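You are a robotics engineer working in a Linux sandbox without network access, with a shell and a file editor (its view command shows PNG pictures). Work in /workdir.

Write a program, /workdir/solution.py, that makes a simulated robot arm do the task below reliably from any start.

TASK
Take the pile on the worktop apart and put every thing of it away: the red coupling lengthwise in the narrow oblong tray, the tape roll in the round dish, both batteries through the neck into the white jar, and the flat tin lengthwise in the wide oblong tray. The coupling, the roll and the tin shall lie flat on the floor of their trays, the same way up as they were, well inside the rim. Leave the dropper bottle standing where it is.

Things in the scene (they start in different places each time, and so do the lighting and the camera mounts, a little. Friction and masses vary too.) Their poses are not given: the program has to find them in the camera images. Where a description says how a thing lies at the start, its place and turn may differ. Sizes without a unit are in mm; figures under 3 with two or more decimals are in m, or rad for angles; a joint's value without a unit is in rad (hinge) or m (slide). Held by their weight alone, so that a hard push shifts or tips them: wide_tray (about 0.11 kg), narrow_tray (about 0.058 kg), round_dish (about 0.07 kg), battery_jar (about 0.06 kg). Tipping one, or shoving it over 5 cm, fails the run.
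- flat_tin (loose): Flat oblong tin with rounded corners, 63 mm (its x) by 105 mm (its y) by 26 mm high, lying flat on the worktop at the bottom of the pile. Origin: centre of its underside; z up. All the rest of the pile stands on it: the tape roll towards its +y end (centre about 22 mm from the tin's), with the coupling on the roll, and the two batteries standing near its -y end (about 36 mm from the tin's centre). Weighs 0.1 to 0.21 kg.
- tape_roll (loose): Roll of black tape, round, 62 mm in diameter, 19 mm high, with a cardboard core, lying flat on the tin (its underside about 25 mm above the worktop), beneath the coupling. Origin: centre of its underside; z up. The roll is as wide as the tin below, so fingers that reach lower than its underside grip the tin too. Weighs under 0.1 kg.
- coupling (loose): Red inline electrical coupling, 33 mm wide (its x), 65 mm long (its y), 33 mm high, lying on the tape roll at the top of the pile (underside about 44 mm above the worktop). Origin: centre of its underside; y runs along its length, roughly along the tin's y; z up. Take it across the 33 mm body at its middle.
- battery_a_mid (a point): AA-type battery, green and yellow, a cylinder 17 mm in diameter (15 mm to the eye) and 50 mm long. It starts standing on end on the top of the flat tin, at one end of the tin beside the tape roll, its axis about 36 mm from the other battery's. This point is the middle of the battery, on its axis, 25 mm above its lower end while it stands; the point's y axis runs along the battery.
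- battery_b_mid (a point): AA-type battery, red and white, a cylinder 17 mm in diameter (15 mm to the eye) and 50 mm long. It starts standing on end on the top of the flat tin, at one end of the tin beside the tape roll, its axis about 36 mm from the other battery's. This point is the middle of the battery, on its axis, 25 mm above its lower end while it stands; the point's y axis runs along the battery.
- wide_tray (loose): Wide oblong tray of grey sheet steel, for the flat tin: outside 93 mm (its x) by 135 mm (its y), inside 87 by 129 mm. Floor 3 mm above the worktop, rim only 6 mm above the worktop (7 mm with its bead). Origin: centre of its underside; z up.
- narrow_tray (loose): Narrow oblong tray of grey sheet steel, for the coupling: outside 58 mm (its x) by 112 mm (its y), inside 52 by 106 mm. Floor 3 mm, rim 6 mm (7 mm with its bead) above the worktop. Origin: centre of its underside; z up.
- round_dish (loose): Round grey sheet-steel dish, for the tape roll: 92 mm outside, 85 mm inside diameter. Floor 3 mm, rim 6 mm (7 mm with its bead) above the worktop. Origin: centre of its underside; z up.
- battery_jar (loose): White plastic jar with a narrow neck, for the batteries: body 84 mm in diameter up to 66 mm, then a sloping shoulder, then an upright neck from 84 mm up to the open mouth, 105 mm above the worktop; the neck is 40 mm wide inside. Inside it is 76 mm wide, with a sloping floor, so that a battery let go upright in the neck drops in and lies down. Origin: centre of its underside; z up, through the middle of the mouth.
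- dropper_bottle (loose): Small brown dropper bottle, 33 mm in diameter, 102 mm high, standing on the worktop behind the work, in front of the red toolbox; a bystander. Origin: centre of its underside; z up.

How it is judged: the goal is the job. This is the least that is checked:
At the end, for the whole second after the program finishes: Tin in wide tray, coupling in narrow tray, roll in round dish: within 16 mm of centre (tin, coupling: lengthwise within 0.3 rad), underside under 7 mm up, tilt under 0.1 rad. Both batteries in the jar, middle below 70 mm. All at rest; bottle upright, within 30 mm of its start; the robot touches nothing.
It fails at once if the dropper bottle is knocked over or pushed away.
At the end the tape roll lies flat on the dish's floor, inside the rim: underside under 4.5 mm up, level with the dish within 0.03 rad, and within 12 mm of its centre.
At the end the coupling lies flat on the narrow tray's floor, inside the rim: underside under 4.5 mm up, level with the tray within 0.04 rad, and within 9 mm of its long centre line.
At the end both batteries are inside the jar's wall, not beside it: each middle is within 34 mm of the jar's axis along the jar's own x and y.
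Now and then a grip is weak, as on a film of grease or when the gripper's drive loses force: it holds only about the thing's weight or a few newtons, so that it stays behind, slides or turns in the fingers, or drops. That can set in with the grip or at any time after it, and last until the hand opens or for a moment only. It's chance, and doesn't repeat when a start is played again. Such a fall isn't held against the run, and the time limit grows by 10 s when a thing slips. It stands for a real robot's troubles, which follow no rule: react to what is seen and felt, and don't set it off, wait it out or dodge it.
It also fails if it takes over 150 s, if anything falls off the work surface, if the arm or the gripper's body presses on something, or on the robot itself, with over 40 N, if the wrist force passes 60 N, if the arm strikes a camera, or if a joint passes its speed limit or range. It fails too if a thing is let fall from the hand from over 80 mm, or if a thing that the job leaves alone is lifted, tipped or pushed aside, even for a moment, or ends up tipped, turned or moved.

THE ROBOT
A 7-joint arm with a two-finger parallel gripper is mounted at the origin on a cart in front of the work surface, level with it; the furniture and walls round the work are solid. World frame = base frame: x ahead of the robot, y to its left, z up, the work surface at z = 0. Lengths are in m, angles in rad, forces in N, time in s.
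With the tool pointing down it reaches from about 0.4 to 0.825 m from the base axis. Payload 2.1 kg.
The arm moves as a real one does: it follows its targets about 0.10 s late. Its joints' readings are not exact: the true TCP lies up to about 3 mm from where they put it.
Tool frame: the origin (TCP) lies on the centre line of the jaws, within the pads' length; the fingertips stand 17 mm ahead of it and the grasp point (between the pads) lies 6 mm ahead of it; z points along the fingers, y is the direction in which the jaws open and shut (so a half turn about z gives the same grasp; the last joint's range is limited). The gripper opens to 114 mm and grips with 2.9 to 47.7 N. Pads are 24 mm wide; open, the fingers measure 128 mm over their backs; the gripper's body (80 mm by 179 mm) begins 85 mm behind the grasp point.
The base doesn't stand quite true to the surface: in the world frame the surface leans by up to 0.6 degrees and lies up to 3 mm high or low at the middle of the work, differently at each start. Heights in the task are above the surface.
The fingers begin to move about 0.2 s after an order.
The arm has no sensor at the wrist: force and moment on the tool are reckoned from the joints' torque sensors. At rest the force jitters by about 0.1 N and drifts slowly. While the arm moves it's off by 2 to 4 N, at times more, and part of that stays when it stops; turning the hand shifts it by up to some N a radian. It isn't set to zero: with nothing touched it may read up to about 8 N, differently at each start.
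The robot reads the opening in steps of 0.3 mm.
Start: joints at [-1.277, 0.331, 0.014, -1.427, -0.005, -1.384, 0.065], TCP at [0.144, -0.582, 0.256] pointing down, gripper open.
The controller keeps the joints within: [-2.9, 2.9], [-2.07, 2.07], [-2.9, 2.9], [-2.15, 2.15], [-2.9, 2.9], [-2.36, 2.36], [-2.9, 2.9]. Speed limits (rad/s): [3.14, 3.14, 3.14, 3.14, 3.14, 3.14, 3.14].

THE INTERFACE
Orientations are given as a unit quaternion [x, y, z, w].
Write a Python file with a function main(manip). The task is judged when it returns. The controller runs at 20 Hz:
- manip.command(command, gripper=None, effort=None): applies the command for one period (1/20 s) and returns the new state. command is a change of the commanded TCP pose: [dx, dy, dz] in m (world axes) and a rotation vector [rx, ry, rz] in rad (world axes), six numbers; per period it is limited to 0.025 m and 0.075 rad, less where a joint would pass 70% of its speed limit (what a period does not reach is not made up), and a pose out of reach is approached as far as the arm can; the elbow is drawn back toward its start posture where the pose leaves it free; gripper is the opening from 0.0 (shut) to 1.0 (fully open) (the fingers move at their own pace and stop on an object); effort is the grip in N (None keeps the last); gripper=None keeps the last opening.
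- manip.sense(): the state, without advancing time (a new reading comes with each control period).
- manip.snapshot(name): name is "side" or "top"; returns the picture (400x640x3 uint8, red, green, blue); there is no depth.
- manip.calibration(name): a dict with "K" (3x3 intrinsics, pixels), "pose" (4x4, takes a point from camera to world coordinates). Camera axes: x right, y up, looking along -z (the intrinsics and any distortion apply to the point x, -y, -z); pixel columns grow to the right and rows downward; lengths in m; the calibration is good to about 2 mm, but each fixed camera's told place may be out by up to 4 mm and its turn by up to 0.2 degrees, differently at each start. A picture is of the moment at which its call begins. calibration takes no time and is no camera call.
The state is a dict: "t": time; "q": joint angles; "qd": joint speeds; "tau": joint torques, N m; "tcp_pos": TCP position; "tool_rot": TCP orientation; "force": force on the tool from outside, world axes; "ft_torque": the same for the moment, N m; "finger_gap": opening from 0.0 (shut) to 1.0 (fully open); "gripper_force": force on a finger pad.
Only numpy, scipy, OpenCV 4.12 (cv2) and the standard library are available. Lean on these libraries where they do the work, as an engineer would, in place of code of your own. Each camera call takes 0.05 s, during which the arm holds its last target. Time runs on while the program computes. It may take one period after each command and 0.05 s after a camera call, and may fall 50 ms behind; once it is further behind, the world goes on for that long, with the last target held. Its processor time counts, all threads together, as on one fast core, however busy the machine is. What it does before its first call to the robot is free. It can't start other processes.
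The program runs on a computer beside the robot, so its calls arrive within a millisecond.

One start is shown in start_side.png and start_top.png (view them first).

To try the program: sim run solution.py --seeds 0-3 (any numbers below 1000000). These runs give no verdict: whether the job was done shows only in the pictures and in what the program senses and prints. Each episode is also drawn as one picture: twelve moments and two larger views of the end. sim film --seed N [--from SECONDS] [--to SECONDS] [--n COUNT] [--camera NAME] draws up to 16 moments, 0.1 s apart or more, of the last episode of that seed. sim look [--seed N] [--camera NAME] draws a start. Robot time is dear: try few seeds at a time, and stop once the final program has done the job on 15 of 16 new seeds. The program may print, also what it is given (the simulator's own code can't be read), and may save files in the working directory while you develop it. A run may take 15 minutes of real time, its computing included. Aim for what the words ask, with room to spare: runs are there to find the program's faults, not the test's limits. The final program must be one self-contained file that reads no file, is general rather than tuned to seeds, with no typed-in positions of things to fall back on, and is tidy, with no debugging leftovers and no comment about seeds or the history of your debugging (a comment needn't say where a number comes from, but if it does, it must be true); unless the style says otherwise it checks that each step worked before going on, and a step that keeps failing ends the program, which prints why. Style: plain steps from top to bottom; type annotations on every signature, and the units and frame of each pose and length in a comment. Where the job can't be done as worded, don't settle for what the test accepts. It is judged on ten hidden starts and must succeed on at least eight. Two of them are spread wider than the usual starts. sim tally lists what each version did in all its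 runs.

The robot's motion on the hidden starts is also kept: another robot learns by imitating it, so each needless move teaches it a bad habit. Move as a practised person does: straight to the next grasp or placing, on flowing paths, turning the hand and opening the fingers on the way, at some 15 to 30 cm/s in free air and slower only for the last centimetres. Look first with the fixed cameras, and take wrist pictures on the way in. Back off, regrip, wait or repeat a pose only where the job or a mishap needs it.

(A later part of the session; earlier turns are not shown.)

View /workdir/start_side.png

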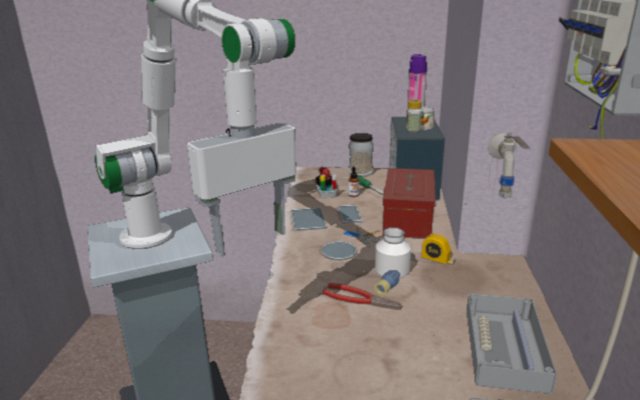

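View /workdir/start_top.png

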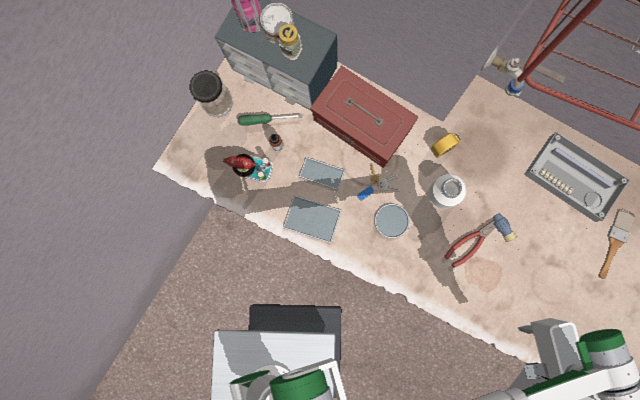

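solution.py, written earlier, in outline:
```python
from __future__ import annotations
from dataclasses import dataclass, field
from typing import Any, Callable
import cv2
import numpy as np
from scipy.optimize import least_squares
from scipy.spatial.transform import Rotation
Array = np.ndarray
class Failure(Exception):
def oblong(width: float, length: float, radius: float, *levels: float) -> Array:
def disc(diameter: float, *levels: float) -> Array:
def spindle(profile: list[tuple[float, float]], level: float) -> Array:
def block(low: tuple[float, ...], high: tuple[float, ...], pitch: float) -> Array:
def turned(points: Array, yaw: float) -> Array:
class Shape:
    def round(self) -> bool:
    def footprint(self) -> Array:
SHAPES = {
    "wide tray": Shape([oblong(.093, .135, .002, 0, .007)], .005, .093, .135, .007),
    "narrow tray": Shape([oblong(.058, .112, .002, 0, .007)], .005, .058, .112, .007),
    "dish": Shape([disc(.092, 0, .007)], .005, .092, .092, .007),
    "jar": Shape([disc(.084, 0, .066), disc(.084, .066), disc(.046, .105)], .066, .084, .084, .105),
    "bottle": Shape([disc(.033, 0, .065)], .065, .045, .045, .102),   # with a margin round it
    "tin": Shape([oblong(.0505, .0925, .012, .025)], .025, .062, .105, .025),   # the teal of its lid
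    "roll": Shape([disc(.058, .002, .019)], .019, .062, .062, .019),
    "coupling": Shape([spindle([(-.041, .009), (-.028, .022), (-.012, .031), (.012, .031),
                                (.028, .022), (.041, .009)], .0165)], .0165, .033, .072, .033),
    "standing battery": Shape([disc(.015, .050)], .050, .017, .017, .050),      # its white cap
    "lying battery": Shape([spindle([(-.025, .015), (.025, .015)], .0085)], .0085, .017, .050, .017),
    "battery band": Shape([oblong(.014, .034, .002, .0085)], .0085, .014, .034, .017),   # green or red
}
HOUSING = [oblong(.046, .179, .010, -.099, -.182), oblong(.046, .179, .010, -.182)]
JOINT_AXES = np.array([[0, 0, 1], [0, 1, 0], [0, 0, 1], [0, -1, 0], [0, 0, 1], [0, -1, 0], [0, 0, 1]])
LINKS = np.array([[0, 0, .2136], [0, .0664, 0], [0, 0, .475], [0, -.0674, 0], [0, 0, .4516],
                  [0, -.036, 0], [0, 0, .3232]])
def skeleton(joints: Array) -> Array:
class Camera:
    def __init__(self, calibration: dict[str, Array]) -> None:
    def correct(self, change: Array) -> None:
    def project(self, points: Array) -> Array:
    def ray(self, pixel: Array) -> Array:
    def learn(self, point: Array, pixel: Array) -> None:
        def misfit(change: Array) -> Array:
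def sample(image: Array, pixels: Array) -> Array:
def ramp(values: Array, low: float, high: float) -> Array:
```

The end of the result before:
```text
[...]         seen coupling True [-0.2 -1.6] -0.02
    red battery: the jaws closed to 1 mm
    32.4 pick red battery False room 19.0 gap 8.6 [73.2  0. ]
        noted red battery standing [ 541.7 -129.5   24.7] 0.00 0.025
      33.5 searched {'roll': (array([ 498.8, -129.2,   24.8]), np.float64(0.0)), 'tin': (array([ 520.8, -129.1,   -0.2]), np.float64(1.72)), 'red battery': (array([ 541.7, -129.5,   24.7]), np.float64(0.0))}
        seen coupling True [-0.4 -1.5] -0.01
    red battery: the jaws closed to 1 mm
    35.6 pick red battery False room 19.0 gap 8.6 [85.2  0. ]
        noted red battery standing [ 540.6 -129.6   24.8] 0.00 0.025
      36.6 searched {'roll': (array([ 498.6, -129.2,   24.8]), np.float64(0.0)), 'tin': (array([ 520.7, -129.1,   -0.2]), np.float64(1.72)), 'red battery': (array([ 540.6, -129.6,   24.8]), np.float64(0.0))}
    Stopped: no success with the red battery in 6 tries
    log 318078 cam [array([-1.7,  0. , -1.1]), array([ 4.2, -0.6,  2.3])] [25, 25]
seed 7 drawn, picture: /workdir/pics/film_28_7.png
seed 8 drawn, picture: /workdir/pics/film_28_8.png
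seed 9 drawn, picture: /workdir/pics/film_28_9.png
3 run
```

```bash
cd /workdir; cat > off.py <<'E'
import pickle,sys,numpy as np,cv2,time
import solution as S
from solution import *
np.set_printoptions(precision=2,suppress=True,linewidth=200)
def job(k):
    d=pickle.load(open(f'data/{k}.pkl','rb'))
    if 'P' in d:
        class M:
            def sense(s): return d['P'][0][1]
            def calibration(s,n): return d['c'][n]
            def snapshot(s,n): return d['P'][n=='side'][2]
        j=Job(M());j.V=[(s['t'],View(j.cameras[n],p,s)) for n,s,p in d['P']]
        for t,v in j.V[2:]: j.scene.calibrate(v)
        for n in (*TRAYS,'jar','coupling'): j.scene.pair(n)
        j.scene.level()
    else:
        class M:
            def sense(s): return d['s']
            def calibration(s,n): return d[n+'_c']
            def snapshot(s,n): return d[n][0]
        j=Job(M())
    return j
E
cat > d1.py <<'E'
from off import *
j=job('r312692');sc=j.scene
for n in HOMES: del sc.spots[n]
sc.spots['red battery']=sc.spot_at(SHAPES['lying battery'],np.array([.626,.094]),0,.15)
j.arm.pose=np.array([.626,.094,.009,.15,0]);H=sc.heights('red battery')
for yaw in(-1.42,1.72):
  for lean in(.8,-.8,.55,.3):
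    p=np.array([.626,.094,.013,yaw,lean]);print(p,joints_at(p),wrist_at(p),within_reach(j.arm.pose,p),clearances(H,p[None],hand_points(.041))[0].min())
o=sc.origin(sc.spots['jar']);print(o)
for lean in(-.77,-1.02,-1.27):
  print(lean)
  for yaw in np.arange(-3,3.1,.5):
    p=np.array([*o[:2],.118,yaw,lean]);print('  ',yaw,joints_at(p),wrist_at(p),within_reach(p,p),within_reach(np.array([.626,.094,.013,-1.42,lean+1.57]),p))
# standing scores
om=S.match
def m(e,sh,h,a):
    r=om(e,sh,h,a)
    if sh is SHAPES['standing battery']: print('  ',r[0]*1000,round(r[2],2),end='')
    return r
for k,ts in(('r318078',(5.8,20.1)),('r332320',(5.4,)),('r316146',(4.9,)),('r318938',(11.3,21.5)),('r348142',(10.1,))):
  j=job(k);sc=j.scene;S.match=m;print('\n',k,[sc.origin(sc.spots[n])*1000 for n in BATTERIES])
  true={n:sc.origin(sc.spots.pop(n)) for n in BATTERIES};sc.spots.pop('coupling')
  for t in ts:
    i=min(range(0,len(j.V),2),key=lambda i:abs(j.V[i][0]-t))
    for n in BATTERIES:
        print('\n ',t,n,end='');sc.find_standing(j.V[i][1],j.V[i+1][1],n,within(true[n],.12));print(' | other',end='');sc.find_standing(j.V[i][1],j.V[i+1][1],n,within(true[n],.12)&~within(true[n],.012))
  S.match=om
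E
python3 d1.py
```

```text
[ 0.63  0.09  0.01 -1.42  0.8 ] [-0.16  0.79  0.   -1.49  0.79 -1.28  0.85] [ 0.66 -0.15  0.25] False -0.11849334649961091
[ 0.63  0.09  0.01 -1.42 -0.8 ] [ 0.57  0.79  0.   -1.5  -0.74 -1.33  2.36] [0.59 0.34 0.25] False 0.003029758554365998
[ 0.63  0.09  0.01 -1.42  0.55] [-0.07  0.69  0.   -1.54  0.6  -1.12  1.03] [ 0.65 -0.08  0.3 ] True -0.019534376417388366
[ 0.63  0.09  0.01 -1.42  0.3 ] [ 0.05  0.62  0.   -1.58  0.35 -1.01  1.27] [ 0.64 -0.01  0.34] True 0.008180800296368496
[0.63 0.09 0.01 1.72 0.8 ] [ 0.57  0.79  0.   -1.5  -0.74 -1.33 -0.79] [0.59 0.34 0.25] False 0.003030206741901273
[ 0.63  0.09  0.01  1.72 -0.8 ] [-0.16  0.79  0.   -1.5   0.79 -1.27 -2.29] [ 0.66 -0.15  0.25] True -0.11849199915063124
[0.63 0.09 0.01 1.72 0.55] [ 0.48  0.69  0.   -1.55 -0.57 -1.17 -0.94] [0.6  0.27 0.3 ] False 0.005357720308731315
[0.63 0.09 0.01 1.72 0.3 ] [ 0.36  0.62  0.   -1.58 -0.34 -1.04 -1.17] [0.61 0.19 0.34] True 0.008078198787277356
[ 0.46 -0.05  0.  ]
-0.77
   -3.0 [ 0.03  0.69  0.   -1.39 -0.08 -1.83  3.04] [ 0.7  -0.02  0.36] False False
   -2.5 [ 0.2   0.62  0.   -1.51 -0.31 -1.73  2.76] [0.65 0.09 0.36] False False
   -2.0 [ 0.35  0.49  0.   -1.72 -0.52 -1.53  2.53] [0.56 0.16 0.36] True True
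   -1.5 [ 0.47  0.32  0.   -1.99 -0.73 -1.29  2.35] [0.45 0.19 0.36] True True
   -1.0 [ 0.52  0.11  0.   -2.26 -0.97 -1.    2.17] [0.33 0.15 0.36] False False
   -0.5 [ 0.38 -0.11  0.   -2.48 -1.24 -0.61  1.89] [0.25 0.06 0.36] False False
   0.0 [-0.06 -0.19  0.   -2.54  1.11 -0.05 -1.15] [ 0.23 -0.05  0.36] False False
   0.5 [-0.45 -0.02  0.   -2.4   1.23 -0.65 -1.93] [ 0.25 -0.16  0.36] False False
   1.0 [-0.55  0.2   0.   -2.14  0.95 -1.03 -2.16] [ 0.33 -0.25  0.36] False False
   1.5 [-0.5   0.4   0.   -1.87  0.71 -1.33 -2.34] [ 0.45 -0.29  0.36] True True
   2.0 [-0.38  0.55  0.   -1.62  0.5  -1.58 -2.54] [ 0.56 -0.27  0.36] True False
   2.5 [-0.23  0.66  0.   -1.44  0.29 -1.76 -2.78] [ 0.65 -0.19  0.36] False False
   3.0 [-0.07  0.7   0.   -1.37  0.05 -1.84 -3.07] [ 0.7  -0.08  0.36] False False
-1.02
   -3.0 [ 0.04  0.86  0.   -1.24 -0.1  -2.06  3.04] [ 0.75 -0.01  0.3 ] False False
   -2.5 [ 0.23  0.78  0.   -1.39 -0.37 -1.92  2.78] [0.69 0.12 0.3 ] False False
   -2.0 [ 0.41  0.64  0.   -1.66 -0.61 -1.7   2.61] [0.58 0.21 0.3 ] False False
   -1.5 [ 0.57  0.46  0.   -1.98 -0.86 -1.44  2.53] [0.44 0.24 0.3 ] True True
   -1.0 [ 0.67  0.25  0.   -2.32 -1.18 -1.17  2.51] [0.31 0.19 0.3 ] False False
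   -0.5 [ 0.57  0.01  0.   -2.62 -1.7  -0.85  2.53] [0.21 0.09 0.3 ] False False
   0.0 [-0.08 -0.1   0.   -2.71  3.   -0.5  -3.06] [ 0.17 -0.05  0.3 ] False False
   0.5 [-0.61  0.11  0.   -2.5   1.66 -0.87 -2.51] [ 0.21 -0.19  0.3 ] False False
   1.0 [-0.68  0.34  0.   -2.17  1.15 -1.19 -2.46] [ 0.31 -0.29  0.3 ] False False
   1.5 [-0.59  0.54  0.   -1.83  0.84 -1.49 -2.49] [ 0.44 -0.34  0.3 ] True True
   2.0 [-0.44  0.7   0.   -1.53  0.6  -1.76 -2.6 ] [ 0.58 -0.31  0.3 ] False False
   2.5 [-0.26  0.82  0.   -1.31  0.35 -1.97 -2.79] [ 0.69 -0.22  0.3 ] False False
   3.0 [-0.07  0.87  0.   -1.22  0.07 -2.07 -3.07] [ 0.75 -0.09  0.3 ] False False
-1.27
   -3.0 [ 0.04  1.02  0.   -1.12 -0.12 -2.26  3.03] [ 0.78 -0.    0.22] False False
   -2.5 [ 0.25  0.93  0.   -1.3  -0.44 -2.11  2.78] [0.72 0.14 0.22] False False
   -2.0 [ 0.45  0.79  0.   -1.6  -0.69 -1.86  2.67] [0.6  0.24 0.22] False False
   -1.5 [ 0.63  0.62  0.   -1.96 -0.95 -1.59  2.67] [0.44 0.27 0.22] False False
   -1.0 [ 0.76  0.45  0.   -2.34 -1.29 -1.36  2.78] [0.29 0.22 0.22] False False
   -0.5 [ 0.71  0.31  0.   -2.69 -1.88 -1.22  3.  ] [0.18 0.11 0.22] False False
   0.0 [-0.1   0.28  0.   -2.83  3.04 -1.24 -3.14] [ 0.14 -0.05  0.22] False False
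   0.5 [-0.72  0.36  0.   -2.55  1.84 -1.2  -2.91] [ 0.18 -0.21  0.22] False False
   1.0 [-0.76  0.52  0.   -2.17  1.27 -1.38 -2.69] [ 0.29 -0.32  0.22] False False
   1.5 [-0.64  0.7   0.   -1.8   0.94 -1.65 -2.61] [ 0.44 -0.37  0.22] False False
   2.0 [-0.47  0.86  0.   -1.46  0.69 -1.93 -2.63] [ 0.6  -0.35  0.22] False False
   2.5 [-0.28  0.98  0.   -1.21  0.42 -2.16 -2.78] [ 0.72 -0.24  0.22] False False
   3.0 [-0.08  1.03  0.   -1.1   0.08 -2.28 -3.07] [ 0.78 -0.1   0.22] False False

 r318078 [array([ 558.59, -142.93,   24.61]), array([ 557.  , -104.25,   24.56])]

  5.8 green battery   [ 575. -120.] 0.11   [ 566. -141.] 0.24 | other   [ 575. -120.] 0.11   [ 548. -159.] 0.17
  5.8 red battery   [542.  -9.] 0.16   [ 560. -102.] 0.3 | other   [542.  -9.] 0.16   [497. -93.] 0.2
  20.1 green battery   [0. 0.] 0.0   [0. 0.] 0.0 | other   [0. 0.] 0.0   [0. 0.] 0.0
  20.1 red battery   [563. -81.] 0.15   [ 542. -126.] 0.34 | other   [563. -81.] 0.15   [ 542. -126.] 0.34
 r332320 [array([ 430.89, -385.78,   25.01]), array([ 449.91, -415.08,   25.05])]

  5.4 green battery   [ 455. -336.] 0.16   [ 431. -387.] 0.31 | other   [ 455. -336.] 0.16   [ 422. -408.] 0.12
  5.4 red battery   [ 482. -363.] 0.36   [ 452. -417.] 0.33 | other   [ 482. -363.] 0.36   [ 479. -300.] 0.18
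 r316146 [array([ 382.49, -367.69,   25.23]), array([ 411.65, -387.43,   25.23])]

  4.9 green battery   [ 395. -327.] 0.07   [ 380. -369.] 0.29 | other   [ 395. -327.] 0.07   [ 383. -381.] 0.05
  4.9 red battery   [ 389. -504.] 0.3   [ 413. -390.] 0.3 | other   [ 389. -504.] 0.3   [ 455. -297.] 0.07
 r318938 [array([ 509.76, -165.15,   23.51]), array([ 546.1 , -174.63,   23.52])]

  11.3 green battery   [ 452. -120.] 0.1   [ 419. -174.] 0.16 | other   [ 452. -120.] 0.1   [ 419. -174.] 0.16
  11.3 red battery   [ 560. -156.] 0.19   [ 548. -174.] 0.34 | other   [ 560. -156.] 0.19   [ 557. -159.] 0.17
  21.5 green battery   [0. 0.] 0.0   [0. 0.] 0.0 | other   [0. 0.] 0.0   [0. 0.] 0.0
  21.5 red battery   [ 590. -210.] 0.36   [ 584. -210.] 0.33 | other   [ 590. -210.] 0.36   [ 584. -210.] 0.33
 r348142 [array([ 468.1 , -377.05,   25.9 ]), array([ 482.1 , -344.13,   25.79])]

  10.1 green battery   [ 485. -348.] 0.35   [ 464. -378.] 0.28 | other   [ 485. -348.] 0.35   [ 455. -381.] 0.15
  10.1 red battery   [ 596. -312.] 0.0   [ 587. -354.] 0.22 | other   [ 596. -312.] 0.0   [ 587. -354.] 0.22
```

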